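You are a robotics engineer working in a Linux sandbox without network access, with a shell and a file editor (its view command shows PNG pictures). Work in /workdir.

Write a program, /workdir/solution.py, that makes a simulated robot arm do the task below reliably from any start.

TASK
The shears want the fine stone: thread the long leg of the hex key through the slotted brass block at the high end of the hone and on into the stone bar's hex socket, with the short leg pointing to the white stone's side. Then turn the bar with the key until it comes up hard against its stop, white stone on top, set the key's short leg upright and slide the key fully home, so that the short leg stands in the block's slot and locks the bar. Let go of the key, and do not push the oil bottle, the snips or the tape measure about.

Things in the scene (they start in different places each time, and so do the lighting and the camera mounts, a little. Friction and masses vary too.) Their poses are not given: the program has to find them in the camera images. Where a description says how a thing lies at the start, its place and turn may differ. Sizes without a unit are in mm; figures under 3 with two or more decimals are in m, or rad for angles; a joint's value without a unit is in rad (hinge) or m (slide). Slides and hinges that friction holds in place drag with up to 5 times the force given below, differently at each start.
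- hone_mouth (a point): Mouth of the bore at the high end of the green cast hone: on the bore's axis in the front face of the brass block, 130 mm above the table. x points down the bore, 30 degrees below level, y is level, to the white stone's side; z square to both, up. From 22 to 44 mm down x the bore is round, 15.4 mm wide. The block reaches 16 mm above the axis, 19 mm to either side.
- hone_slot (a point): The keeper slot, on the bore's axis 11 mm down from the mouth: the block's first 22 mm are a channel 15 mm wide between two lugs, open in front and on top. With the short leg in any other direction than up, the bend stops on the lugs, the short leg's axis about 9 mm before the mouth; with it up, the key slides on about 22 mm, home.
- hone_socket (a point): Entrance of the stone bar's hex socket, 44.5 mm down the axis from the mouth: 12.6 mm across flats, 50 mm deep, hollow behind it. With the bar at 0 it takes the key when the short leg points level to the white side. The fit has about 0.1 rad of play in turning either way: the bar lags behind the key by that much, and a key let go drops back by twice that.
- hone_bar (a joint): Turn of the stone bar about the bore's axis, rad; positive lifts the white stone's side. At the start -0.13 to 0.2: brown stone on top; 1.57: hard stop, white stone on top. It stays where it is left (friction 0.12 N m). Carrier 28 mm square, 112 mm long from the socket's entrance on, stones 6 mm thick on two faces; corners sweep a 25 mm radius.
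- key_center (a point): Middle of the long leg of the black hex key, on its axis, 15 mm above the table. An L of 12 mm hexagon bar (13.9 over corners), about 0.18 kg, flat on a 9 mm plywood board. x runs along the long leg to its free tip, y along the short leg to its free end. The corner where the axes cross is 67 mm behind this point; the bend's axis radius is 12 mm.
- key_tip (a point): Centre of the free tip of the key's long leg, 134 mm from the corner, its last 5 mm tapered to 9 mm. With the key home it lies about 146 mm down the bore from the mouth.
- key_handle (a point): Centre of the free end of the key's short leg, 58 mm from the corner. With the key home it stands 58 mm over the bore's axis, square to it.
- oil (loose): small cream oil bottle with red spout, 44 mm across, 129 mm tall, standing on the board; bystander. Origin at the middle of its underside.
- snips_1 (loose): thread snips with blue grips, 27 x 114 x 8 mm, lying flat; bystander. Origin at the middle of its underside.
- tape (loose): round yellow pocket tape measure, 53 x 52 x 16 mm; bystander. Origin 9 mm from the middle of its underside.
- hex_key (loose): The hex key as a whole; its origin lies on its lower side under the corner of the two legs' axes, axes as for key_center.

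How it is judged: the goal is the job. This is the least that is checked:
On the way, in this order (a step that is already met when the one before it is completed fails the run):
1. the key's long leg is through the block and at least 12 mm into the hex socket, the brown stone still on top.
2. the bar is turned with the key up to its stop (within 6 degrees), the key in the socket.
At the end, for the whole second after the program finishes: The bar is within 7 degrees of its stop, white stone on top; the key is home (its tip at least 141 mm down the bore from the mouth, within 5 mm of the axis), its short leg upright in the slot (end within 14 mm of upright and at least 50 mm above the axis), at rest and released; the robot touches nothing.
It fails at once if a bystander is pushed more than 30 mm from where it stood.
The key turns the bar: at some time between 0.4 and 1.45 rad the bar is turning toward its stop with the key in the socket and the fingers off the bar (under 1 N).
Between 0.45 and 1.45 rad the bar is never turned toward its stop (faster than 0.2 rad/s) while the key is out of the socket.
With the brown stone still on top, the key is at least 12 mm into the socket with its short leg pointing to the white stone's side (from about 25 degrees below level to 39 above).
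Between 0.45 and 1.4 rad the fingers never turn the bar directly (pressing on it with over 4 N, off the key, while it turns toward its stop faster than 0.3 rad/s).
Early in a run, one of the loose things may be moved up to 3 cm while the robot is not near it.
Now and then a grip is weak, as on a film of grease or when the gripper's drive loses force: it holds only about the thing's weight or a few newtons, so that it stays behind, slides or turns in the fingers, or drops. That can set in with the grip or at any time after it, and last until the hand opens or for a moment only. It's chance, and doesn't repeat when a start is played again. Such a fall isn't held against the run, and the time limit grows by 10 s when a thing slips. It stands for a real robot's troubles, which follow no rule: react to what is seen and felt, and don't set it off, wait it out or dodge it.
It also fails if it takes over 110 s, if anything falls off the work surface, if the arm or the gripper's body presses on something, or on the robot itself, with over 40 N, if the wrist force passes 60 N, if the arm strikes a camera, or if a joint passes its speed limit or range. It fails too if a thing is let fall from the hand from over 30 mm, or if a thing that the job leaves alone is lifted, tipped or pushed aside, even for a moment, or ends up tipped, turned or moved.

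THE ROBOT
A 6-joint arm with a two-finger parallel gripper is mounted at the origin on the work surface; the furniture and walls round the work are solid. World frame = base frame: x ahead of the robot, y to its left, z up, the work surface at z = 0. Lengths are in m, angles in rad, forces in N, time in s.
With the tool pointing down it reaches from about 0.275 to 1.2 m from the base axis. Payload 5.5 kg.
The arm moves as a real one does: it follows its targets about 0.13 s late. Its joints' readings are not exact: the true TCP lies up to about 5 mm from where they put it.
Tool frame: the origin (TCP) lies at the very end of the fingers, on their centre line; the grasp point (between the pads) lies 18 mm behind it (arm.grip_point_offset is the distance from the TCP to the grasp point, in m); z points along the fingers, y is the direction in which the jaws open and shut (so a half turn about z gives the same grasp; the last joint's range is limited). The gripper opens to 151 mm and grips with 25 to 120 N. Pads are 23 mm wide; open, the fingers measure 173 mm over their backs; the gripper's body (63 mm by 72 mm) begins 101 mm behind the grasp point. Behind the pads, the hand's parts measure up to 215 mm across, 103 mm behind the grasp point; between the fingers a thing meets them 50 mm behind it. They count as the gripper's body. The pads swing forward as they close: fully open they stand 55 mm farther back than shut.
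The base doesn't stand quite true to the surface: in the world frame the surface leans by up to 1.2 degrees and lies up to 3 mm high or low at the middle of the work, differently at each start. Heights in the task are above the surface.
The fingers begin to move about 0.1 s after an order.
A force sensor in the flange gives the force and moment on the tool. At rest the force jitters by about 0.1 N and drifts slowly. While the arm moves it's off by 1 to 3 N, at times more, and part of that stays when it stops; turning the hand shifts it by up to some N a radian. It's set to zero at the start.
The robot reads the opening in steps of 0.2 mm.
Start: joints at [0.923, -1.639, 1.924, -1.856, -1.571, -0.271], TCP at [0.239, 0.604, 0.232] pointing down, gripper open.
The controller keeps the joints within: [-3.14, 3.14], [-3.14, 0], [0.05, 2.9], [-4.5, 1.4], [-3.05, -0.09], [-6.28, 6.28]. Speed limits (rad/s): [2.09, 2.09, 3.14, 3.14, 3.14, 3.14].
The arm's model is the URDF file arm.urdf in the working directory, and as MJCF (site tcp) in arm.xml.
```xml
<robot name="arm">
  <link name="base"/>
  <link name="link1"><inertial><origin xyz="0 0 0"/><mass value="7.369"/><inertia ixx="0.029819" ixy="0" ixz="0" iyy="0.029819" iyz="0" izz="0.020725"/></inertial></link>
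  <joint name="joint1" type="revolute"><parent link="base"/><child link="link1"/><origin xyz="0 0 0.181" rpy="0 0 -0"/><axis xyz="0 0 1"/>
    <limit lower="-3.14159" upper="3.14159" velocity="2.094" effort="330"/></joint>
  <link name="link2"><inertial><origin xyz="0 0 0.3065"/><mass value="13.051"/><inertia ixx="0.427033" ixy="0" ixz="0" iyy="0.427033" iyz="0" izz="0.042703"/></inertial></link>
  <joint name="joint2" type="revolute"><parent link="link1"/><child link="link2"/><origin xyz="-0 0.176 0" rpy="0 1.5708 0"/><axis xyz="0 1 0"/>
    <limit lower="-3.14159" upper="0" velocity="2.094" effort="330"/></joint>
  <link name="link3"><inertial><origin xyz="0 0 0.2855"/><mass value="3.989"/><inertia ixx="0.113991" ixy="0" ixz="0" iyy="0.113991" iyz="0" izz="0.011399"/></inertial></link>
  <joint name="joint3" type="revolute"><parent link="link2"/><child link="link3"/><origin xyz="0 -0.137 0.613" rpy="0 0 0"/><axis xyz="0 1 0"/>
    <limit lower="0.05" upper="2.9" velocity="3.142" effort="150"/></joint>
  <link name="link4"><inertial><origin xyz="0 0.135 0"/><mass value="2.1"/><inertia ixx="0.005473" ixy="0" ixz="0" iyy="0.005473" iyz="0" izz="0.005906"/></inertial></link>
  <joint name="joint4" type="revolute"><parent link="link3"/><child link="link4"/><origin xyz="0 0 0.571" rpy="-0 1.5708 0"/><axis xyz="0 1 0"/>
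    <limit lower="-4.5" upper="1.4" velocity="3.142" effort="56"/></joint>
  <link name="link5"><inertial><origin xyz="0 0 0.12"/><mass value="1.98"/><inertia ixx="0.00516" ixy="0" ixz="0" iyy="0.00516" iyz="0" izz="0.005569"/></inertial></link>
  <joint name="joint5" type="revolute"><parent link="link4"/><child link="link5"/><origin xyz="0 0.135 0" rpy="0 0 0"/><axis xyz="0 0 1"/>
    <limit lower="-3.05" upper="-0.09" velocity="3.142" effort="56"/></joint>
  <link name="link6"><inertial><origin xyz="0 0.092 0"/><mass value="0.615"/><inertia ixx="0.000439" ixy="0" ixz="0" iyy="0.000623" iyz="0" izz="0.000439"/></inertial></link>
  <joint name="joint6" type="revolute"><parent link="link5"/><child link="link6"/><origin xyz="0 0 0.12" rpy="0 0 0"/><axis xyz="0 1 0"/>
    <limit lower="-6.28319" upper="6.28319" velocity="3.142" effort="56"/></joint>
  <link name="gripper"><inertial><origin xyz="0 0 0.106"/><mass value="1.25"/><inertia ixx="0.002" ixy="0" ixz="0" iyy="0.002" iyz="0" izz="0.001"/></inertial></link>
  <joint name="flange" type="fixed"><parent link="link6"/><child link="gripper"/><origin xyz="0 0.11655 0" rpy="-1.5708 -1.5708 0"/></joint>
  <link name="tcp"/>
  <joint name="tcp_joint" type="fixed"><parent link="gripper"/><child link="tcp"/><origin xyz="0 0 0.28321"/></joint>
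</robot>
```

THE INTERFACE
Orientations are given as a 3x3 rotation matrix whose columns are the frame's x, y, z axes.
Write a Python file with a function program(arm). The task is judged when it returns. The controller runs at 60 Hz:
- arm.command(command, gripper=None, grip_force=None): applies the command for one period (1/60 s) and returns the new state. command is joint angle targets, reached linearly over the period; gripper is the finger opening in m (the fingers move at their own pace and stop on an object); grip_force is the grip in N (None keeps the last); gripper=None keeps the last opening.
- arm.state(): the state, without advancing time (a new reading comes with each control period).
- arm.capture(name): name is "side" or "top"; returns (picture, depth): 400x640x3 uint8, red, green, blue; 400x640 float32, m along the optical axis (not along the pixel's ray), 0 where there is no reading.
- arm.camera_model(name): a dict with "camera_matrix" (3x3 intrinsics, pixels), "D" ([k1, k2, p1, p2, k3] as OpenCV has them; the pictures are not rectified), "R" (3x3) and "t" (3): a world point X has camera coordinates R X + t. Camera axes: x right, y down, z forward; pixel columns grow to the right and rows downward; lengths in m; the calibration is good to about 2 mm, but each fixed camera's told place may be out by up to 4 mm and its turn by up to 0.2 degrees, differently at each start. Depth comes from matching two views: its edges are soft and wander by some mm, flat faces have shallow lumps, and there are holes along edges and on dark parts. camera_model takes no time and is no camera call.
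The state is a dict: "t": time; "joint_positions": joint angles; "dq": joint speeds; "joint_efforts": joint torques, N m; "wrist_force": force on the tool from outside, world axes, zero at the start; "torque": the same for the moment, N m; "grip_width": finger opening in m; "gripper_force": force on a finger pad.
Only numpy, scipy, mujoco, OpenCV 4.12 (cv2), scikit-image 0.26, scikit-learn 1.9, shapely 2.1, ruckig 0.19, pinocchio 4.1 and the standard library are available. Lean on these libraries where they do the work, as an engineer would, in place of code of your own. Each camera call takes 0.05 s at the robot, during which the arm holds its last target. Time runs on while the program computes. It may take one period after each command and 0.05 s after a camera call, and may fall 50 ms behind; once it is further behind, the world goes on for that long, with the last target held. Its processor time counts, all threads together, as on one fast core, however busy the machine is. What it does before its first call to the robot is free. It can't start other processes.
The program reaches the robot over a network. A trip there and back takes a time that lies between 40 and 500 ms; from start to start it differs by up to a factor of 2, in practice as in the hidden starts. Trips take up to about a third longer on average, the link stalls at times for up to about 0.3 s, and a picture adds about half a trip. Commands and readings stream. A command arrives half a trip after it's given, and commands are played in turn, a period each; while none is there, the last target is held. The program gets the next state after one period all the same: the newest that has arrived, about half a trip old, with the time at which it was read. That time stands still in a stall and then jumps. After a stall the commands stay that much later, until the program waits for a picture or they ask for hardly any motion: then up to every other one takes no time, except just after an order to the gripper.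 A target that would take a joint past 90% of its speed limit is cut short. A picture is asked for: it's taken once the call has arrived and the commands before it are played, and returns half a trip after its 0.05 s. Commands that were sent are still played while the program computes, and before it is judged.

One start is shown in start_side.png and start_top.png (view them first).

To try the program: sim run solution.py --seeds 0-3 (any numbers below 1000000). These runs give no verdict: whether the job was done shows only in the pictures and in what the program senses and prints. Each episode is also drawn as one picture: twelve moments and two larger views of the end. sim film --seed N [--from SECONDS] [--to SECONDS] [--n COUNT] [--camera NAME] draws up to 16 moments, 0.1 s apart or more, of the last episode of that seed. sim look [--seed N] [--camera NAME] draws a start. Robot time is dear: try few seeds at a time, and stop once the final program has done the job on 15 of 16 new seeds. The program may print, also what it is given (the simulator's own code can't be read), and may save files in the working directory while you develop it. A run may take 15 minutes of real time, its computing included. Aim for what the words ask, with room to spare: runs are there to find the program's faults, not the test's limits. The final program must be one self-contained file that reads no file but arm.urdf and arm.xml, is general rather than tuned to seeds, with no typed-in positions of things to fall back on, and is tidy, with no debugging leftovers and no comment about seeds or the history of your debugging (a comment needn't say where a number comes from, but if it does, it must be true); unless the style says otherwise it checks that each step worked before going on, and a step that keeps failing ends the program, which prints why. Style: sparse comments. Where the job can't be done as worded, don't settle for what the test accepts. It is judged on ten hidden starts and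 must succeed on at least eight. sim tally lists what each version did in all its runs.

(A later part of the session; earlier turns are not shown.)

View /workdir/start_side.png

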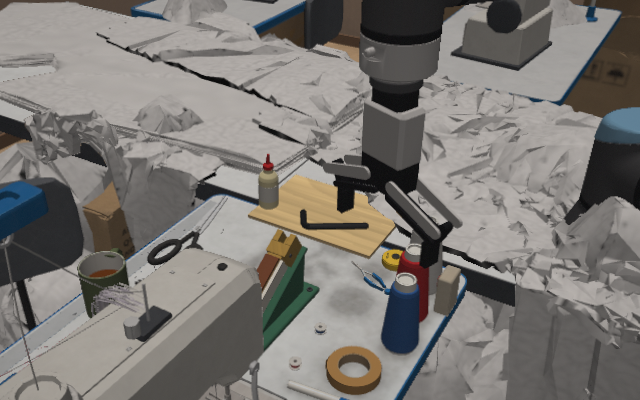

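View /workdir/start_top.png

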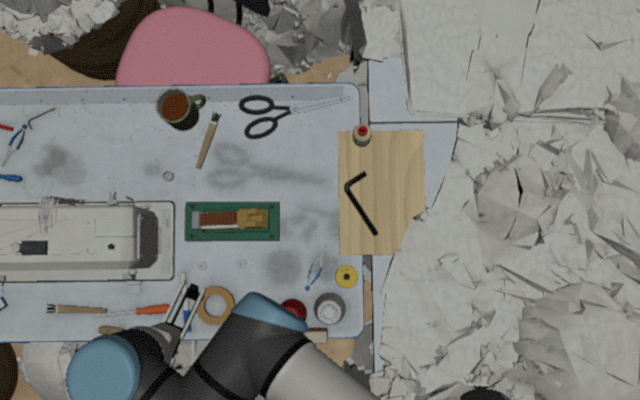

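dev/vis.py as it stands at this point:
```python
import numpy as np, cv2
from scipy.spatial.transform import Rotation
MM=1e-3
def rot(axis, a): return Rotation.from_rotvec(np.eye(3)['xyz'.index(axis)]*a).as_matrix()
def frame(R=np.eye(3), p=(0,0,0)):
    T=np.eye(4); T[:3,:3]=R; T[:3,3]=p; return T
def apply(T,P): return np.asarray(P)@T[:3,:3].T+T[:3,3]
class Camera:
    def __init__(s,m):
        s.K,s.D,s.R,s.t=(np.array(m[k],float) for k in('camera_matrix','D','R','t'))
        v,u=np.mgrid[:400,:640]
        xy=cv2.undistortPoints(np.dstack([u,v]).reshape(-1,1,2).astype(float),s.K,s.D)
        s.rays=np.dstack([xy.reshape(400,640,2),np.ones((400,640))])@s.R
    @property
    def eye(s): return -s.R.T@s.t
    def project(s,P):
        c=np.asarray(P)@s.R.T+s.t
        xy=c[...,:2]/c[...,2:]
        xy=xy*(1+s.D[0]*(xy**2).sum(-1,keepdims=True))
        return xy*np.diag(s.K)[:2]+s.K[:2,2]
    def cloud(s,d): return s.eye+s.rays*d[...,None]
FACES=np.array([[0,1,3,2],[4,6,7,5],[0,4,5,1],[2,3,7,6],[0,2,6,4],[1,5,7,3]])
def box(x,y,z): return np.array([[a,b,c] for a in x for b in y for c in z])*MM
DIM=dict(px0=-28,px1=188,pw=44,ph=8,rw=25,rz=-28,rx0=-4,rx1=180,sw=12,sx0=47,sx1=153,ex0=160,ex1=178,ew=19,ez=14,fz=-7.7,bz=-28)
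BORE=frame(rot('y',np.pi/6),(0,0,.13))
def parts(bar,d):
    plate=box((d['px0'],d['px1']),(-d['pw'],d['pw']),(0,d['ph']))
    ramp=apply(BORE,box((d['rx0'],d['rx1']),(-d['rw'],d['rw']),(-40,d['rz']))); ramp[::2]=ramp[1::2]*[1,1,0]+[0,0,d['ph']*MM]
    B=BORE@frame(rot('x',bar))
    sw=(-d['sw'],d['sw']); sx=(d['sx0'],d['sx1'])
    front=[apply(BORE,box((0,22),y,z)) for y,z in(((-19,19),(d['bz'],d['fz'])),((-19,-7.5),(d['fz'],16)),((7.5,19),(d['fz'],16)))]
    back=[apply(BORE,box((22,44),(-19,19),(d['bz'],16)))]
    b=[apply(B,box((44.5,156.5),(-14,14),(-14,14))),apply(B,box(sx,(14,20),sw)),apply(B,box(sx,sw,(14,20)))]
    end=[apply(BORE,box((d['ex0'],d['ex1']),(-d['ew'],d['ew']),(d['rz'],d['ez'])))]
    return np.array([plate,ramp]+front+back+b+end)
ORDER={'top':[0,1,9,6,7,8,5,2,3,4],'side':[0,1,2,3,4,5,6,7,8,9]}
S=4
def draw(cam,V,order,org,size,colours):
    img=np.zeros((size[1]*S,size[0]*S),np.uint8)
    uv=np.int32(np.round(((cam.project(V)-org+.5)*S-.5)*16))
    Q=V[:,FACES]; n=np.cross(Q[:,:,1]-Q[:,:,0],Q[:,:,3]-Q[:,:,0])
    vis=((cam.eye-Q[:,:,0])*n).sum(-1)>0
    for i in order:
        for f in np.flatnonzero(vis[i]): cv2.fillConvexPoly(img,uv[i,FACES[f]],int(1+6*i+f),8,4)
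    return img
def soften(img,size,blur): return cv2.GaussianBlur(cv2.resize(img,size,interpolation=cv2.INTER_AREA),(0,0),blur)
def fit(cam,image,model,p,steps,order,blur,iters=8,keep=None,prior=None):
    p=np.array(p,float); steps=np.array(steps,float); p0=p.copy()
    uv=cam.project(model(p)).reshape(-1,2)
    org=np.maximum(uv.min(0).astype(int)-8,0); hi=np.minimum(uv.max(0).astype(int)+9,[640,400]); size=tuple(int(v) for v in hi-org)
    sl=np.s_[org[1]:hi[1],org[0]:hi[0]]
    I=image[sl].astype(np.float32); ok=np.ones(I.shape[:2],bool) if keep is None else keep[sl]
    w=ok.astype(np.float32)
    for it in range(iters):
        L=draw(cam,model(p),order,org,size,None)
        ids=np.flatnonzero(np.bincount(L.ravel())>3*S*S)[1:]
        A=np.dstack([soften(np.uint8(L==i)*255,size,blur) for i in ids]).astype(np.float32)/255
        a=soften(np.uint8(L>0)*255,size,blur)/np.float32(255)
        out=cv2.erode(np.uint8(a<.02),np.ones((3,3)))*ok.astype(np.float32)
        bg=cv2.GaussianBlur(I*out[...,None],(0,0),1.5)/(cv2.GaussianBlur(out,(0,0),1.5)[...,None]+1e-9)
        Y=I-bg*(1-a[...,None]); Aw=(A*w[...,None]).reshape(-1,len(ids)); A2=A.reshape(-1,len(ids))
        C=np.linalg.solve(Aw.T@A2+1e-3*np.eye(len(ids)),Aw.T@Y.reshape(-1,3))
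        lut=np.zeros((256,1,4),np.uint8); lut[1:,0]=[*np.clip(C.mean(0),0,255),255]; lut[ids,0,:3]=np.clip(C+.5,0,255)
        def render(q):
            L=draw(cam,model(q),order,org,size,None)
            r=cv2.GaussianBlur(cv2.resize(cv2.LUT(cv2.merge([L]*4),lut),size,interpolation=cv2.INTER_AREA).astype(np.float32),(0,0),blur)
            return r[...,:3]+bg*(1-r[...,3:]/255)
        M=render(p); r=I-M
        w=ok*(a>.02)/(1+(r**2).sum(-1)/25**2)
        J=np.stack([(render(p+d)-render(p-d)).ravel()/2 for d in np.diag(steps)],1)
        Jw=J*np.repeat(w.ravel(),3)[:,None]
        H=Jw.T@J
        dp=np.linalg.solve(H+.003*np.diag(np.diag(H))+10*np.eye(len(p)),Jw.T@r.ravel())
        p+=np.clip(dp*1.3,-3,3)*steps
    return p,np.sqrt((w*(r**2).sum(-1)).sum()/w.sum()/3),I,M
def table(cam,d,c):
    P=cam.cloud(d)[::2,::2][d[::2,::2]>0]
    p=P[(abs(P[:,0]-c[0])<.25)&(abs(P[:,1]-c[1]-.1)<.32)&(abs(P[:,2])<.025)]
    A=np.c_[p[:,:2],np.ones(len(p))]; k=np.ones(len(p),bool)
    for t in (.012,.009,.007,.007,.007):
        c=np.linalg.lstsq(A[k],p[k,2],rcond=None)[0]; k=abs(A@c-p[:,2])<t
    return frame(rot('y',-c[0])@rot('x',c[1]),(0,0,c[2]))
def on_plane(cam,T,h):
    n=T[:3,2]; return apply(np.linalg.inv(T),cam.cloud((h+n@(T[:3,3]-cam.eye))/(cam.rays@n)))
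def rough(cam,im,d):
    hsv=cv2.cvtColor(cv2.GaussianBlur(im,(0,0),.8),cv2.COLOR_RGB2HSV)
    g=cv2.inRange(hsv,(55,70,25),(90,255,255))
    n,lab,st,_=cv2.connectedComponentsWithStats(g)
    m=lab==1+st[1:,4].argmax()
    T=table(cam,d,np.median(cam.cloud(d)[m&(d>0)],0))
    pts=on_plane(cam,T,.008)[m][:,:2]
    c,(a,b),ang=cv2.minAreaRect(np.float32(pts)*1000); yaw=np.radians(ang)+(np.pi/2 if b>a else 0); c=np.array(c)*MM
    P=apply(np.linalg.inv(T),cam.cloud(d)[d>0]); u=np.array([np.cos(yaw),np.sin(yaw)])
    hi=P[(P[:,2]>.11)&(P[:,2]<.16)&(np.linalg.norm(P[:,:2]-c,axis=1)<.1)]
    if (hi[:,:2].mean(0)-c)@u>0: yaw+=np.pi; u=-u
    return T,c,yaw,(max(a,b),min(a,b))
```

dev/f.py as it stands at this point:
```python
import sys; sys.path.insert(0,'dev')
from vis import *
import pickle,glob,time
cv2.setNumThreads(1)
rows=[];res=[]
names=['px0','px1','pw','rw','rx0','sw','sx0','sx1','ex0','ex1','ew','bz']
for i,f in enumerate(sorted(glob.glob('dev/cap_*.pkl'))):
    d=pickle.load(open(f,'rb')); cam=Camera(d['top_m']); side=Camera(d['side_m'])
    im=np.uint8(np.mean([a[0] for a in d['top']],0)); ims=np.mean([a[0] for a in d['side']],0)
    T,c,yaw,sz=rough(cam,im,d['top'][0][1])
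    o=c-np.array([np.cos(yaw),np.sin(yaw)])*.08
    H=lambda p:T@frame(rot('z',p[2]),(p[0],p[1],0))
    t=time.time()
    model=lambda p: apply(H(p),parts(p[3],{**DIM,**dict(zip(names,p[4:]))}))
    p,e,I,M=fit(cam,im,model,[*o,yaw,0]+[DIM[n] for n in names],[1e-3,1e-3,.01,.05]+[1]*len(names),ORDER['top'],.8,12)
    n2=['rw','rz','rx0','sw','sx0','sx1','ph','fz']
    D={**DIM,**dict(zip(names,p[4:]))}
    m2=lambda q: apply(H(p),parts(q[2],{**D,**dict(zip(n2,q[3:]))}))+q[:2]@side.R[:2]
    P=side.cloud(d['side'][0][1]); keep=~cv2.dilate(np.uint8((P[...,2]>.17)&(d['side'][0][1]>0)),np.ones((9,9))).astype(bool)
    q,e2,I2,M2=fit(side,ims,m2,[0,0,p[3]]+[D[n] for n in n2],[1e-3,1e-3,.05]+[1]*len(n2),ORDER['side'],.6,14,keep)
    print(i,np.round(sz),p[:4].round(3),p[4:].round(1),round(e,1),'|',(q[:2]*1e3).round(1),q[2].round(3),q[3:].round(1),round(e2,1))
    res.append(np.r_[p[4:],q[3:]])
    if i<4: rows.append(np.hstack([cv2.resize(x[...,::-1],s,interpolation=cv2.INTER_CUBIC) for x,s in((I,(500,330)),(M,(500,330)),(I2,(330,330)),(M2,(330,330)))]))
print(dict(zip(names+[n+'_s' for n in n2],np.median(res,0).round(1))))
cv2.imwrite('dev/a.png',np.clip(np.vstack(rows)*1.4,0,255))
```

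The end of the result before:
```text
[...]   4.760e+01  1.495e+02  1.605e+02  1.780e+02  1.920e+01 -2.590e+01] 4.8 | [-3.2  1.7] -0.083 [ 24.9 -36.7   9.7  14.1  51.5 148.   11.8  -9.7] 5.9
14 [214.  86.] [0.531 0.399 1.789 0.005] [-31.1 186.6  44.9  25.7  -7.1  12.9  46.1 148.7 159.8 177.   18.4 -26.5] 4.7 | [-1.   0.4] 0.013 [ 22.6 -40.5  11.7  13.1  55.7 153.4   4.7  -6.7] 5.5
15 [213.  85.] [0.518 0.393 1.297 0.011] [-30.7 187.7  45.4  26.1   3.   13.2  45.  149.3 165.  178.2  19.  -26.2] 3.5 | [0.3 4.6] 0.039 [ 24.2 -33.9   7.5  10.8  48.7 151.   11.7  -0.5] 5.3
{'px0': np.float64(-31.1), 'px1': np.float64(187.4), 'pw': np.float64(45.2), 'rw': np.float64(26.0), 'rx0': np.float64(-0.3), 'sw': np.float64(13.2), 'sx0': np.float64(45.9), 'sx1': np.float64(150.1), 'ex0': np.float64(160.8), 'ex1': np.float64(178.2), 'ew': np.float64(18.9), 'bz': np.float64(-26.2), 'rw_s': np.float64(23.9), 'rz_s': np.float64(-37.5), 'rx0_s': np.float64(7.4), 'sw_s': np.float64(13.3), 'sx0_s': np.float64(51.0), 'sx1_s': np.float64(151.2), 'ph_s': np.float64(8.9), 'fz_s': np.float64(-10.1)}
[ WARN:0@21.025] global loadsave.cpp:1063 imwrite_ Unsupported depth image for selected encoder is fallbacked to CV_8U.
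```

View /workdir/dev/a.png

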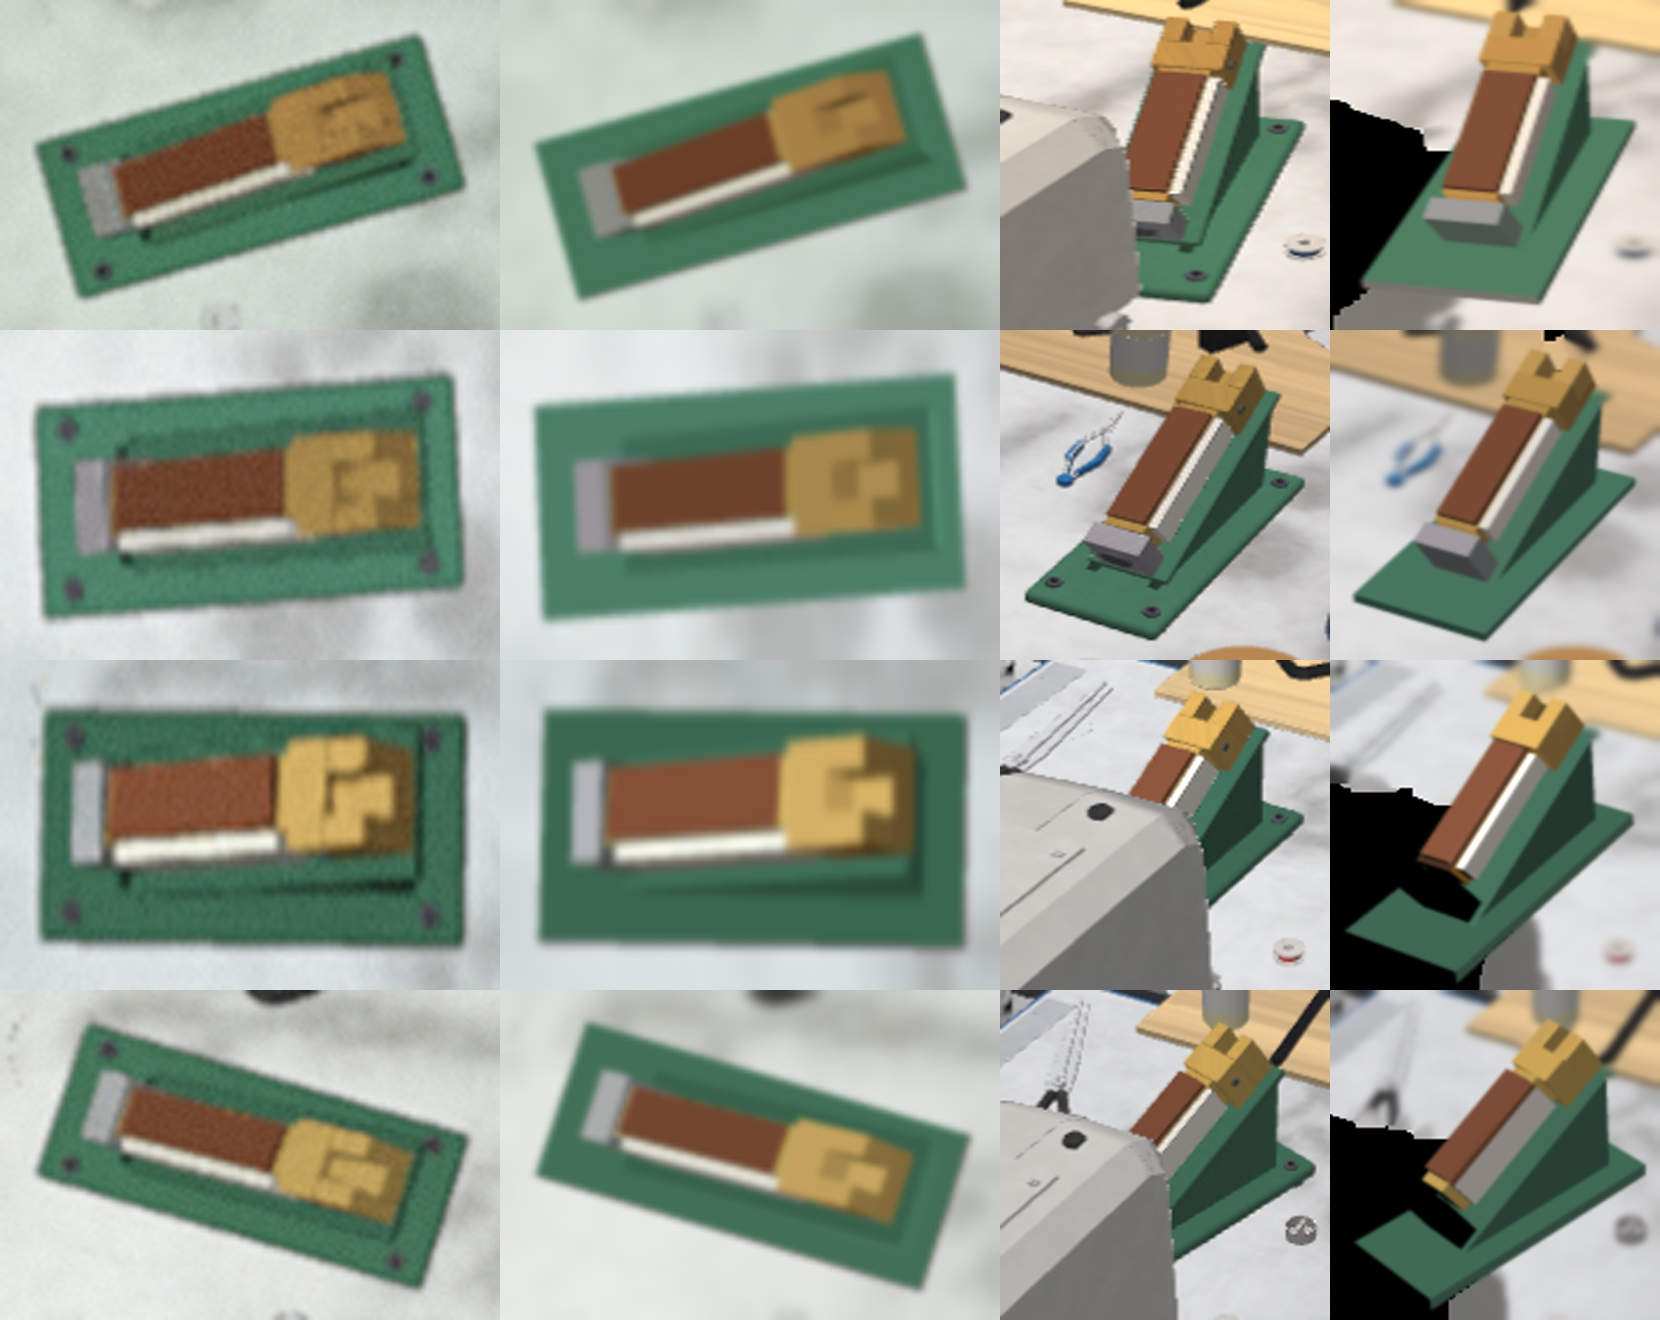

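```bash
cd /workdir; python3 - <<'E'
s=open('dev/vis.py').read()
s=s.replace("DIM=dict(px0=-28,px1=188,pw=44,ph=8,rw=25,rz=-28,rx0=-4,rx1=180,sw=12,sx0=47,sx1=153,ex0=160,ex1=178,ew=19,ez=14,fz=-7.7,bz=-28)",
"DIM=dict(px0=-31,px1=187.4,pw=45,ph=8,rw=23,rz=-32,rx0=2,rx1=180,dw=26,dx0=-2,sw=13,sx0=47,sx1=151,ex0=160.5,ex1=178,ew=19,ez=14,fz=-7.7,bz=-26)")
s=s.replace("    B=BORE@frame","    deck=apply(BORE,box((d['dx0'],182),(-d['dw'],d['dw']),(d['rz'],d['bz'])))\n    B=BORE@frame")
s=s.replace("(d['rz'],d['ez'])","(d['bz'],d['ez'])").replace("+b+end)","+b+end+[deck])").replace("[0,1,9,","[0,1,10,9,").replace("[0,1,2,3","[0,1,10,2,3")
open('dev/vis.py','w').write(s)
s=open('dev/f.py').read()
s=s.replace("'rw','rx0','sw','sx0','sx1','ex0','ex1','ew','bz']","'sw','sx0','sx1','bz']").replace("n2=['rw','rz','rx0','sw','sx0','sx1','ph','fz']","n2=['rw','rz','rx0','dw','dx0','sw','sx0','bz']")
s=s.replace("D={**DIM,**dict(zip(names,p[4:]))}","D=DIM")
s=s.replace("    q,e2,I2,M2=fit(side,ims,m2,[0,0,p[3]]+","""    m1=lambda q: m2(np.r_[q,p[3],[D[n] for n in n2]])
    q=[0,0]
    for b in (3,1.5):
        q,*_=fit(side,cv2.GaussianBlur(ims,(0,0),b),m1,q,[1.5e-3]*2,ORDER['side'],b,5,keep)
    q,*_=fit(side,cv2.GaussianBlur(ims,(0,0),.7),m1,q,[1e-3]*2,ORDER['side'],.8,5,keep); print((q*1e3).round(1),end=' ')
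    q,e2,I2,M2=fit(side,cv2.GaussianBlur(ims,(0,0),.7),m2,[*q,p[3]]+""").replace("ORDER['side'],.6,14","ORDER['side'],.8,10")
open('dev/f.py','w').write(s)
E
python3 dev/f.py
cat > probe.py <<'E'
import numpy as np, pickle, mujoco
from scipy.spatial.transform import Rotation
m=mujoco.MjModel.from_xml_path('arm.xml'); d=mujoco.MjData(m)
def fk(q):
    d.qpos[:]=q; mujoco.mj_kinematics(m,d); mujoco.mj_comPos(m,d); return d.site_xpos[0].copy(),d.site_xmat[0].reshape(3,3).copy()
def ik(p,R,q):
    q=q.copy(); J=np.zeros((6,6))
    for _ in range(30):
        a,b=fk(q); e=np.r_[p-a,Rotation.from_matrix(R@b.T).as_rotvec()]
        if abs(e).max()<1e-6: break
        mujoco.mj_jacSite(m,d,J[:3],J[3:],0); s=np.linalg.solve(J,e); q+=s/max(1,abs(s).max()/.3)
    return q
def program(arm):
    log=[]; out={}; q=arm.state()['joint_positions'].copy()
    def step(qq,**k):
        s=arm.command(qq,**k); log.append(np.r_[s['t'],fk(qq)[0],fk(s['joint_positions'])[0],s['wrist_force'],s['torque'],s['grip_width'],s['gripper_force']]); return s
    def go(p,R,T,**k):
        nonlocal q
        q1=ik(np.array(p),R,q); n=int(T*60)
        for i in range(1,n+1):
            u=i/n; step(q+(q1-q)*u**3*(10-15*u+6*u*u),**k)
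        q=q1
    def hold(T,**k):
        for _ in range(int(T*60)): s=step(q,**k)
        return s
    def shot(n):
        hold(.4); out[n]=(arm.capture('side'),arm.capture('top'),fk(q))
    out['m']=arm.camera_model('side'),arm.camera_model('top')
    def down(a): return np.array([[np.cos(a),np.sin(a),0],[np.sin(a),-np.cos(a),0],[0,0,-1]])
    p,R=fk(q); print(R)
    a0=np.arctan2(R[1,0],R[0,0]); print(a0)
    go([.42,.42,.26],down(np.radians(120)),1.6,gripper=.014); hold(.6); shot('a')
    hold(.5,gripper=.045); shot('b')
    go([.42,.42,.26],down(np.radians(210)),1.5); shot('c')
    go([.45,.23,.26],down(np.radians(180)),1.5)
    go([.45,.23,.035],down(np.radians(180)),1.5)
    for w,v in((.045,.01),(.014,.005)):
        f0=hold(.8,gripper=w)['wrist_force']; p=fk(q)[0]
        while p[2]>0:
            p[2]-=v/60; q=ik(p,down(np.pi),q); s=step(q)
            if s['wrist_force'][2]-f0[2]>3: break
        print('touch',w,p,fk(s['joint_positions'])[0]); hold(.5); print(arm.state()['wrist_force']-f0,fk(arm.state()['joint_positions'])[0])
        go(p+[0,0,.008],down(np.pi),.5)
    out['log']=np.array(log); pickle.dump(out,open('/workdir/dev/probe.pkl','wb'))
E
sim run probe.py --seeds 2
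```

```bash
cd /workdir; python3 -c "import matplotlib; print(matplotlib.__version__)"; cat > dev/p.py <<'E'
import sys; sys.path.insert(0,'dev')
from vis import *
import pickle
o=pickle.load(open('dev/probe.pkl','rb')); cam=Camera(o['m'][0]); T=[]
for n in 'abc':
    p,R=o[n][2]; im=cv2.resize(o[n][0][0][...,::-1],None,fx=3,fy=3,interpolation=cv2.INTER_CUBIC)
    for h in range(0,200,20):
        for w in range(-80,81,20):
            for ax in ((1,) if n!='c' else (0,)):
                u=(cam.project(p-R[:,2]*h*MM+R[:,ax]*w*MM)+.5)*3; cv2.circle(im,tuple(np.int32(u)),2,(0,0,255),-1)
    u=np.int32(cam.project(p)*3); T.append(im[max(0,u[1]-420):u[1]+60,u[0]-260:u[0]+260])
cv2.imwrite('dev/b.png',np.hstack(T))
L=o['log']; np.set_printoptions(suppress=True,linewidth=200,precision=3)
for r in L[::8]: print(r[0].round(2),(r[[3,6]]*1e3).round(2),r[7:10].round(1),r[10:13].round(2),r[13].round(4))
E
python3 dev/p.py
```

View /workdir/dev/b.png

```text
[ 1.4 -4.9] 0 [215.  87.] [0.48  0.458 1.838 0.023] [-30.9 187.3  45.4  13.3  46.8 149.9 -25.6] 4.1 | [ 1.1 -5.6] -0.009 [ 23.8 -36.6   7.6  27.3  -3.1  13.4  54.2 -31.3] 5.3
[-1.  -0.5] 1 [214.  87.] [0.41  0.375 1.62  0.068] [-31.1 187.6  45.4  13.5  46.4 150.4 -25.8] 4.8 | [-1.5 -0.7] 0.021 [ 23.9 -37.1   8.2  27.5   1.4  12.8  53.6 -30.7] 4.5
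[-3.8  9. ] 2 [214.  86.] [0.521 0.453 1.53  0.054] [-31.7 186.6  45.3  14.1  45.4 149.5 -25.6] 4.8 | [-3.   8.5] 0.091 [ 19.5 -30.4  -0.8  28.7   1.5  13.   51.  -24.6] 5.1
[2.9 7.5] 3 [215.  87.] [0.486 0.436 1.277 0.03 ] [-32.1 187.5  45.3  13.2  45.1 150.1 -26.7] 4.3 | [4.  5.7] 0.009 [ 20.7 -31.8   4.7  29.    1.3  12.6  52.8 -26.6] 4.7
[-1.3 -6. ] 4 [215.  85.] [0.534 0.412 1.497 0.046] [-33.2 187.7  46.2  14.3  49.6 150.  -27.6] 3.9 | [-0.8 -7.2] 0.045 [ 21.9 -31.9   3.1  27.2  -1.4  12.5  52.  -28. ] 4.4
[ 0.1 -1.3] 5 [217.  88.] [0.552 0.395 1.484 0.035] [-31.6 187.8  45.5  13.2  47.  149.7 -27.4] 4.3 | [ 0.7 -3.1] 0.019 [ 21.2 -31.7   3.4  29.    2.1  12.7  51.9 -26.2] 4.8
[-3.4  5.7] 6 [215.  86.] [0.466 0.425 1.409 0.121] [-31.2 186.9  45.1  13.2  46.4 149.8 -25.5] 4.0 | [-2.6  3.5] 0.067 [ 22.6 -30.8   5.5  26.7  -0.7  13.2  53.7 -27.5] 5.1
[-0.8 -5.3] 7 [217.  88.] [0.497 0.389 1.314 0.149] [-32.2 187.3  45.2  13.2  45.4 150.2 -27.5] 4.0 | [-0.2 -5.4] 0.175 [ 17.4 -28.4  -2.1  29.4  -0.5  13.   50.  -23.9] 4.3
[0.6 5.6] 8 [217.  88.] [0.554 0.407 1.405 0.105] [-32.3 187.6  45.1  14.6  50.7 149.1 -27. ] 4.3 | [2.2 4.6] 0.16 [ 20.6 -32.8   4.6  28.2   2.   12.6  52.6 -26.6] 4.4
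[-2.9  7.8] 9 [212.  84.] [ 0.512  0.373  1.358 -0.022] [-30.8 187.5  45.2  13.5  46.9 149.3 -25.3] 3.9 | [-1.8  5.8] -0.035 [ 20.8 -29.1   1.7  30.4   2.2  12.4  52.7 -26.2] 4.1
[ 0.4 -1.3] 10 [216.  88.] [ 0.522  0.425  1.743 -0.103] [-31.9 187.1  45.   13.3  45.9 150.  -26.7] 4.5 | [ 0.  -2.2] -0.146 [ 23.3 -36.6   4.5  27.6   0.7  12.3  47.1 -29.4] 4.1
[-10.9  -5. ] 11 [216.  87.] [ 0.456  0.457  1.707 -0.048] [-32.6 187.1  45.2  13.1  45.1 149.7 -26.9] 4.8 | [-10.   -7.4] -0.046 [ 21.5 -28.8   0.3  28.3   3.5  13.1  52.7 -23.2] 5.4
[ 9.8 -1.3] 12 [215.  87.] [ 0.52   0.446  1.844 -0.11 ] [-31.9 187.1  45.3  13.5  45.5 150.1 -27.7] 4.0 | [ 9.8 -1.5] -0.106 [ 23.7 -35.2   5.1  27.3   1.6  13.9  52.7 -27.2] 4.3
[-3.2  2.5] 13 [214.  87.] [0.522 0.384 1.625 0.11 ] [-30.8 187.3  45.5  14.4  47.1 149.1 -25.9] 4.7 | [-2.6  0.7] 0.088 [ 22.5 -31.4   2.7  27.5   1.7  12.5  52.8 -27.1] 4.9
[-3.3  6. ] 14 [214.  86.] [0.531 0.398 1.788 0.03 ] [-30.6 187.2  45.5  12.8  46.7 149.3 -25.5] 4.5 | [-2.9  5.3] 0.025 [ 20.8 -37.3  -0.5  25.9   0.4  13.1  50.5 -25.5] 3.8
[1.  5.4] 15 [213.  85.] [0.518 0.393 1.296 0.003] [-32.6 187.3  45.5  13.8  44.4 148.6 -26.8] 3.6 | [2.2 4.6] 0.029 [ 18.9 -25.2  -0.8  28.7   1.   13.1  51.7 -24.9] 4.5
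{'px0': np.float64(-31.8), 'px1': np.float64(187.3), 'pw': np.float64(45.3), 'sw': np.float64(13.4), 'sx0': np.float64(46.4), 'sx1': np.float64(149.8), 'bz': np.float64(-26.7), 'rw_s': np.float64(21.3), 'rz_s': np.float64(-31.8), 'rx0_s': np.float64(3.3), 'dw_s': np.float64(27.9), 'dx0_s': np.float64(1.4), 'sw_s': np.float64(12.9), 'sx0_s': np.float64(52.6), 'bz_s': np.float64(-26.6)}
seed 2: stopped at 14.22 s: the force at the wrist passed 60 N (14.22 s)
  peaks (forces smoothed over 0.04 s; joint_speed as a share of its limit): {'wrist_N': 61.85, 'joint_speed': 0.61}
  printed:
    [[ 3.67934202e-01  9.29851828e-01 -3.29413791e-06]
     [ 9.29851827e-01 -3.67934202e-01 -5.45201020e-05]
     [-5.19076425e-05  1.69967501e-05 -9.99999999e-01]]
    1.1940099266326307
    touch 0.045 [0.44999999 0.23       0.0015    ] [0.45003179 0.23002272 0.00463322]
seed 2 drawn, picture: /workdir/pics/film_17_2.png
1 run
[ WARN:0@20.642] global loadsave.cpp:1063 imwrite_ Unsupported depth image for selected encoder is fallbacked to CV_8U.
```

```text
Traceback (most recent call last):
  File "<string>", line 1, in <module>
    import matplotlib; print(matplotlib.__version__)
    ^^^^^^^^^^^^^^^^^
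ModuleNotFoundError: No module named 'matplotlib'
Traceback (most recent call last):
  File "/workdir/dev/p.py", line 4, in <module>
    o=pickle.load(open('dev/probe.pkl','rb')); cam=Camera(o['m'][0]); T=[]
                  ~~~~^^^^^^^^^^^^^^^^^^^^^^
FileNotFoundError: [Errno 2] No such file or directory: 'dev/probe.pkl'
```

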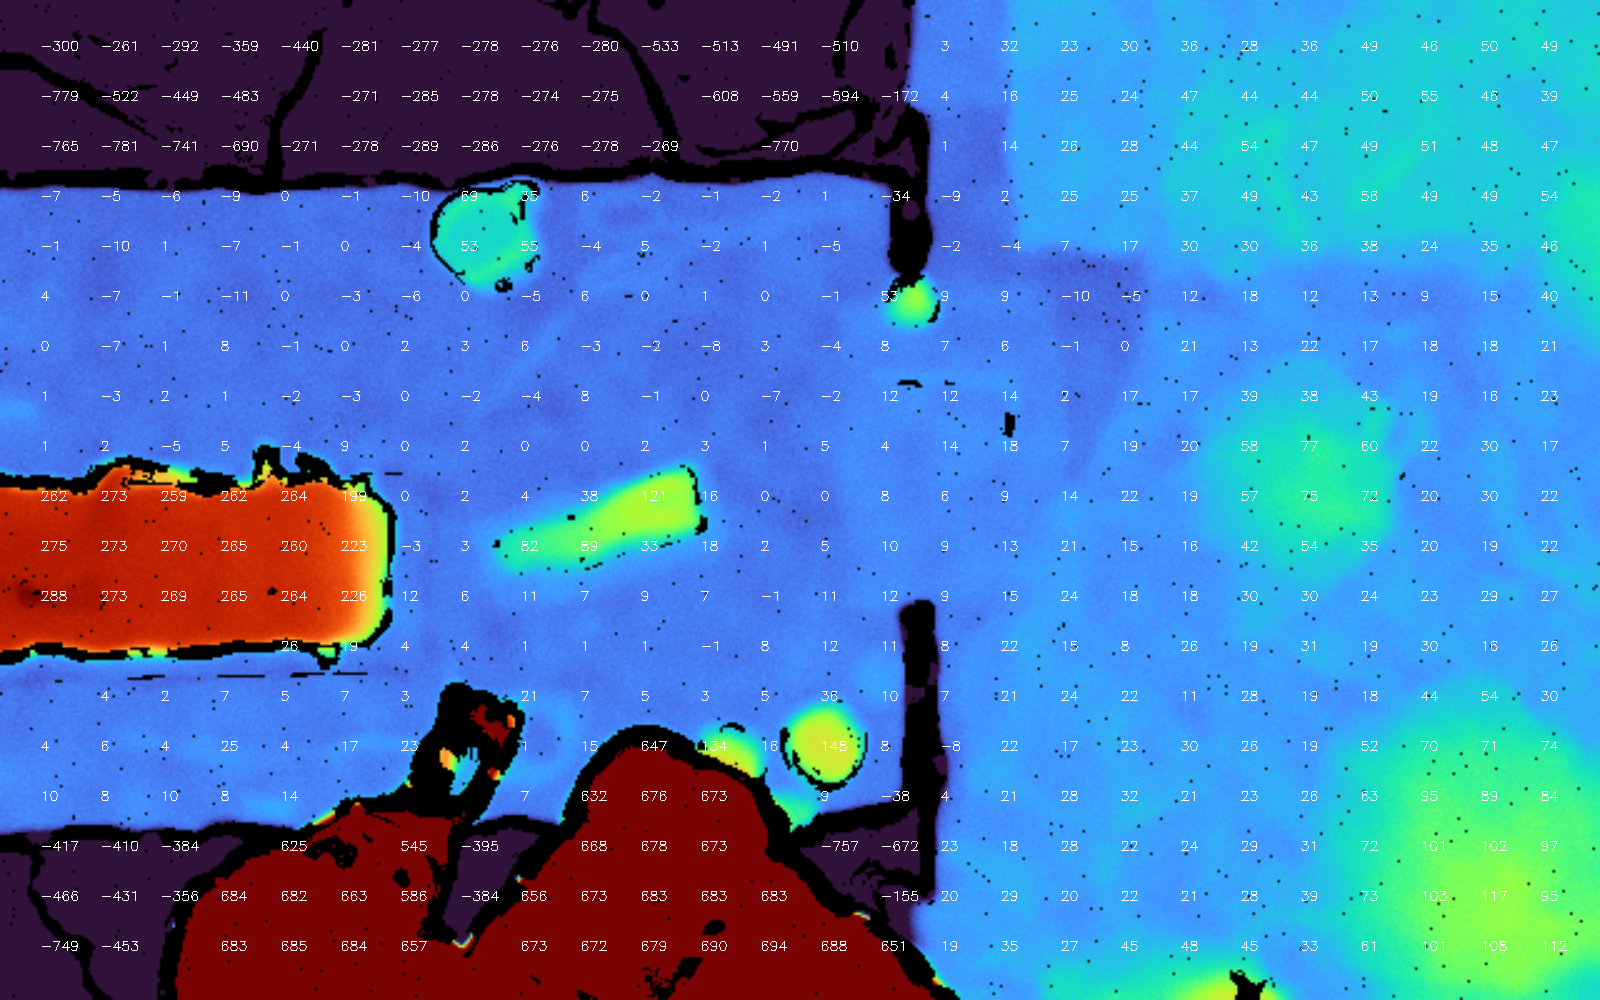

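```bash
cd /workdir; python3 - <<'E'
s=open('probe.py').read()
s=s.replace("go([.45,.23,.035],down(np.radians(180)),1.5)","go([.45,.23,.011],down(np.radians(180)),1.8)")
s=s.replace("((.045,.01),(.014,.005))","((.045,.003),(.03,.005),(.014,.003))")
s=s.replace("hold(.5); print(arm.state()['wrist_force']-f0,fk(arm.state()['joint_positions'])[0])\n        go(p+[0,0,.008],down(np.pi),.5)","\n        go(p+[0,0,.005],down(np.pi),.15); pickle.dump({**out,'log':np.array(log)},open('/workdir/dev/probe.pkl','wb'))")
open('probe.py','w').write(s)
E
sim run probe.py --seeds 2; python3 dev/p.py
```

View /workdir/dev/b.png

```text
seed 2: ran (19.12 s)
  peaks (forces smoothed over 0.04 s; joint_speed as a share of its limit): {'wrist_N': 42.54, 'joint_speed': 0.61}
  printed:
    [[ 3.67934202e-01  9.29851828e-01 -3.29413791e-06]
     [ 9.29851827e-01 -3.67934202e-01 -5.45201020e-05]
     [-5.19076425e-05  1.69967501e-05 -9.99999999e-01]]
    1.1940099266326307
    touch 0.045 [0.44999994 0.22999999 0.00375002] [0.45004405 0.23002632 0.00470885]
    touch 0.03 [0.44999994 0.22999999 0.00508335] [0.45003829 0.23000281 0.00642435]
    touch 0.014 [0.44999994 0.22999999 0.00623335] [0.45002161 0.23002722 0.007492  ]
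seed 2 drawn, picture: /workdir/pics/film_18_2.png
1 run
0.0 [231.99 231.99] [0. 0. 0.] [-0.  0.  0.] 0.1509
0.03 [232.21 232.  ] [-0.3 -0.1  0.1] [ 0. -0. -0.] 0.1509
0.22 [233.3 232. ] [-0.   0.2  0.1] [ 0. -0. -0.] 0.1463
0.34 [235.55 232.  ] [-0.4  0.1 -0. ] [0.03 0.04 0.  ] 0.1308
0.48 [238.91 232.32] [-0.4  1.  -0.1] [0.08 0.11 0.  ] 0.1081
0.62 [243.02 233.5 ] [-1.1  1.4 -0.7] [0.12 0.14 0.01] 0.0806
0.72 [247.41 235.16] [-0.6  1.1  0.1] [ 0.13  0.13 -0.01] 0.0646
0.88 [251.57 239.18] [0.6 0.9 0.5] [0.11 0.08 0.02] 0.0378
0.99 [255.09 242.49] [0.2 1.9 0.5] [0.08 0.02 0.01] 0.0206
1.14 [257.69 247.36] [-0.1  0.9  1. ] [ 0.   -0.05  0.03] 0.014
1.26 [259.27 251.02] [ 0.1  0.5 -0.4] [-0.05 -0.09  0.03] 0.014
1.42 [259.91 255.14] [ 1.5  0.7 -1.9] [-0.12 -0.11  0.03] 0.014
1.55 [260.   257.68] [ 0.8  1.8 -0.4] [-0.16 -0.1   0.04] 0.014
1.68 [260.   259.24] [ 0.2  1.5 -0.3] [-0.15 -0.09  0.04] 0.014
1.81 [260.   259.87] [ 0.4  1.8 -0.4] [-0.1  -0.06  0.03] 0.014
1.92 [260.   259.96] [-0.2  2.4 -0.1] [-0.04 -0.02  0.04] 0.014
2.08 [260.   260.01] [-0.2  2.7 -0.2] [-0.02  0.    0.04] 0.014
2.21 [260.   260.01] [-0.2  2.6 -0.1] [-0.02  0.    0.04] 0.014
2.35 [260.   259.99] [-0.   2.7 -0.2] [-0.01 -0.01  0.04] 0.014
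2.48 [260.   259.99] [-0.1  2.4 -0.1] [-0.03  0.    0.03] 0.014
3.12 [260.   260.05] [-0.1  2.6 -0.2] [-0.02 -0.    0.04] 0.014
3.27 [260.   259.99] [-0.1  2.5 -0. ] [-0.02 -0.01  0.03] 0.014
3.4 [260. 260.] [-0.2  2.5 -0.2] [-0.02 -0.    0.03] 0.0309
3.53 [260. 260.] [ 0.3  2.6 -0.4] [-0.02  0.    0.04] 0.0449
3.64 [260.   260.01] [ 0.1  2.7 -0. ] [-0.02 -0.    0.04] 0.0449
3.8 [260.   260.04] [ 0.1  2.5 -0. ] [-0.01 -0.01  0.04] 0.0449
3.93 [260. 260.] [-0.   2.5 -0.3] [-0.01  0.    0.04] 0.0449
4.64 [260. 260.] [0.  2.6 0.2] [-0.02 -0.    0.04] 0.0449
4.73 [260.   259.98] [0.1 2.7 0.2] [-0.02 -0.    0.03] 0.0449
4.91 [260. 260.] [ 0.1  2.6 -0.2] [-0.02 -0.    0.04] 0.0449
5.04 [260.   260.02] [-0.3  2.6 -0.3] [-0.02 -0.01  0.03] 0.0449
5.16 [260.   259.98] [-0.5  2.5  0.2] [-0.02 -0.    0.03] 0.0449
5.29 [260. 260.] [-0.5  3.4 -0.4] [-0.02 -0.01  0.04] 0.0449
5.44 [260.   259.98] [-1.1  3.7  0.2] [-0.02 -0.01  0.05] 0.0449
5.55 [260.   259.98] [-1.5  3.6  0.1] [-0.02 -0.02  0.04] 0.0449
5.7 [260.   259.99] [-1.2  3.9  0.3] [-0.03 -0.02  0.04] 0.0449
5.81 [260.   260.03] [-2.2  4.2 -0.7] [-0.03 -0.03  0.05] 0.0449
5.98 [260.   259.97] [-3.3  4.4 -0.2] [-0.03 -0.03  0.04] 0.0449
6.11 [260. 260.] [-3.4  4.  -0.1] [-0.03 -0.03  0.04] 0.0449
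6.24 [260.   260.02] [-3.6  3.7 -0.1] [-0.03 -0.02  0.03] 0.0449
6.33 [260.   259.96] [-3.3  3.6 -0.3] [-0.03 -0.03  0.03] 0.0449
6.99 [260.01 259.99] [-3.9  3.6  0.1] [-0.02 -0.04  0.03] 0.0449
7.14 [260.19 259.99] [-3.6  3.7 -0.1] [-0.02 -0.04  0.03] 0.0449
7.3 [260.65 260.03] [-3.8  4.2  0. ] [ 0.05 -0.01  0.03] 0.0449
7.42 [261.27 260.17] [-3.6  4.5 -0.2] [0.11 0.01 0.03] 0.0449
7.57 [261.82 260.63] [-3.8  5.1  0.4] [0.14 0.   0.03] 0.0449
7.69 [262.03 261.21] [-3.7  4.6 -0.3] [ 0.1  -0.02  0.03] 0.0449
7.83 [261.81 261.77] [-3.4  2.9 -0. ] [ 0.04 -0.04  0.03] 0.0449
7.97 [261.26 262.04] [-2.7  3.5  0.3] [-0.04 -0.06  0.03] 0.0449
8.09 [260.64 261.96] [-2.7  3.   1.5] [-0.28 -0.09  0.04] 0.0449
8.22 [260.19 261.44] [-2.8  3.1  0.2] [-0.13 -0.05  0.04] 0.0449
8.36 [260.01 260.81] [-2.8  3.4 -0.1] [-0.17 -0.04  0.04] 0.0449
8.49 [259.95 260.33] [-1.6  2.7 -0.4] [-0.17 -0.02  0.03] 0.0449
8.62 [257.62 260.06] [-2.4  3.3 -0.4] [-0.12 -0.02  0.04] 0.0449
8.77 [249.15 259.82] [-2.4  3.8 -0. ] [-0.05 -0.01  0.04] 0.0449
8.88 [232.69 257.82] [-2.2  3.9  0.4] [-0.03 -0.    0.03] 0.0449
9.03 [208.28 249.95] [-3.   3.9  0.8] [-0.03  0.01  0.05] 0.0449
9.12 [177.52 240.21] [-2.   2.9  0.9] [-0.03  0.    0.04] 0.0449
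9.27 [143.11 217.92] [-1.9  3.6  0.7] [-0.02 -0.02  0.04] 0.0449
9.43 [108.31 181.61] [-0.9  4.8  1.5] [-0.01 -0.07  0.05] 0.0449
9.57 [ 76.3  147.84] [-0.9  3.6  0.3] [-0.02 -0.08  0.04] 0.0449
9.62 [ 49.66 134.76] [-2.1  3.5 -0.1] [-0.01 -0.07  0.04] 0.0449
9.81 [29.98 87.82] [-2.3  3.4 -4.1] [-0.03  0.03  0.04] 0.0449
9.94 [17.72 70.33] [-1.8  3.1  1.2] [-0.02 -0.11  0.04] 0.0449
10.1 [12.12 43.6 ] [-1.7  3.4 -0.7] [-0.02 -0.02  0.03] 0.0449
10.22 [11.  27.2] [-2.2  3.4 -0.4] [-0.03  0.    0.04] 0.0449
10.37 [11.   16.23] [-2.4  3.5 -0.2] [-0.03  0.01  0.03] 0.0449
10.5 [11.   11.92] [-2.4  3.8 -0. ] [-0.03 -0.01  0.04] 0.0449
10.62 [11.   11.14] [-2.2  3.6  0.3] [-0.02 -0.02  0.04] 0.0449
10.77 [11.   11.01] [-2.1  3.5  0.3] [-0.02 -0.03  0.04] 0.0449
10.9 [11.   10.99] [-1.9  3.8  0.4] [-0.02 -0.02  0.04] 0.0449
11.01 [11.   10.98] [-2.1  3.7  0.6] [-0.02 -0.02  0.04] 0.0449
11.16 [10.65 11.  ] [-2.1  3.7  0.4] [-0.03 -0.03  0.05] 0.0449
11.29 [10.25 10.98] [-2.   3.8  0.5] [-0.02 -0.03  0.03] 0.0449
11.42 [ 9.85 10.66] [-2.3  3.6  0.4] [-0.02 -0.02  0.03] 0.0449
11.52 [ 9.45 10.35] [-2.1  3.7  0.2] [-0.02 -0.02  0.04] 0.0449
11.67 [9.05 9.94] [-2.1  3.6  0.3] [-0.02 -0.03  0.04] 0.0449
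11.83 [8.65 9.48] [-1.9  3.5  0.6] [-0.01 -0.03  0.04] 0.0449
11.93 [8.25 9.2 ] [-1.8  3.8  0.5] [-0.02 -0.03  0.04] 0.0449
12.09 [7.85 8.74] [-1.9  3.6  0.5] [-0.02 -0.02  0.03] 0.0449
12.23 [7.45 8.34] [-1.7  3.5  0.6] [-0.03 -0.02  0.03] 0.0449
12.34 [7.05 8.  ] [-1.9  3.6  0.3] [-0.02 -0.02  0.04] 0.0449
12.48 [6.65 7.64] [-2.1  3.6  0.4] [-0.03 -0.02  0.03] 0.0449
12.63 [6.25 7.16] [-1.9  3.3  0.3] [-0.02 -0.02  0.03] 0.0449
12.76 [5.85 6.76] [-2.1  3.4  0.6] [-0.02 -0.02  0.04] 0.0449
12.88 [5.45 6.39] [-2.1  3.6  0.4] [-0.02 -0.03  0.04] 0.0449
13.01 [5.05 5.99] [-2.   3.8  0.3] [-0.02 -0.03  0.04] 0.0449
13.17 [4.65 5.55] [-2.1  3.6  0.7] [-0.02 -0.02  0.04] 0.0449
13.29 [4.25 5.13] [-2.1  3.8  0.7] [-0.01 -0.03  0.04] 0.0449
13.42 [3.85 4.77] [-2.5  3.4  0.9] [-0.01 -0.01  0.05] 0.0449
13.56 [7.7  4.59] [-10.2   1.9  16.4] [-0.17  3.06  0.26] 0.0451
13.69 [8.75 4.47] [-17.2   0.6  29.8] [-0.4   5.84  0.43] 0.0451
13.83 [8.75 6.62] [-2.1  3.5  0.5] [-0.03 -0.01  0.03] 0.0451
13.94 [8.75 8.4 ] [-1.8  3.8 -0.3] [-0.03 -0.02  0.03] 0.0387
14.08 [8.75 8.74] [-2.1  3.9 -0.3] [-0.03 -0.01  0.04] 0.03
14.23 [8.75 8.76] [-2.   3.8 -0.1] [-0.04 -0.02  0.04] 0.03
14.37 [8.75 8.76] [-2.   4.  -0.5] [-0.03 -0.02  0.03] 0.03
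14.48 [8.33 8.77] [-2.2  3.9 -0.3] [-0.04 -0.02  0.04] 0.03
14.61 [7.67 8.73] [-1.8  3.8 -0.2] [-0.03 -0.01  0.04] 0.03
14.76 [7.  8.3] [-2.   3.7 -0.4] [-0.04 -0.02  0.03] 0.03
14.88 [6.33 7.75] [-2.1  3.8 -0.3] [-0.03 -0.03  0.04] 0.03
15.03 [5.67 6.96] [-2.1  3.7  0. ] [-0.03 -0.03  0.04] 0.03
15.16 [5.14 6.41] [-6.1  3.9  8.4] [0.04 1.41 0.11] 0.03
15.28 [10.08  6.22] [-16.4   2.2  27.8] [-0.19  5.43  0.31] 0.03
15.42 [10.08  6.32] [-11.7   1.4  16.6] [-0.78  3.78  0.22] 0.03
15.55 [10.08  8.98] [-2.2  4.1  0.5] [-0.03 -0.03  0.04] 0.03
15.69 [10.08 10.01] [-2.2  4.1 -0. ] [-0.03 -0.02  0.04] 0.0142
15.82 [10.08 10.08] [-2.1  4.  -0. ] [-0.03 -0.02  0.05] 0.014
15.97 [10.08 10.09] [-2.2  3.8 -0.4] [-0.04 -0.02  0.04] 0.014
16.1 [10.08 10.1 ] [-2.4  4.  -0.1] [-0.04 -0.03  0.05] 0.014
16.23 [ 9.68 10.13] [-2.6  4.   0.1] [-0.04 -0.02  0.04] 0.014
16.37 [ 9.28 10.02] [-2.3  3.9  0.1] [-0.03 -0.03  0.04] 0.014
16.49 [8.88 9.8 ] [-2.2  3.9 -0.2] [-0.03 -0.02  0.04] 0.014
16.63 [8.48 9.34] [-2.5  4.3  0.2] [-0.03 -0.03  0.04] 0.014
16.73 [8.08 9.12] [-2.4  3.8 -0.1] [-0.03 -0.03  0.05] 0.014
16.79 [7.68 8.89] [-2.1  3.8 -0.1] [-0.03 -0.02  0.04] 0.014
17.03 [7.28 8.25] [-2.1  3.6 -0.5] [-0.03 -0.03  0.04] 0.014
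17.16 [6.88 8.06] [-2.3  3.7  0. ] [-0.03 -0.03  0.04] 0.014
17.29 [6.48 7.71] [-2.3  3.9 -0.2] [-0.02 -0.03  0.04] 0.014
17.43 [7.28 7.44] [-7.2  3.4 10.1] [0.01 1.87 0.1 ] 0.014
```

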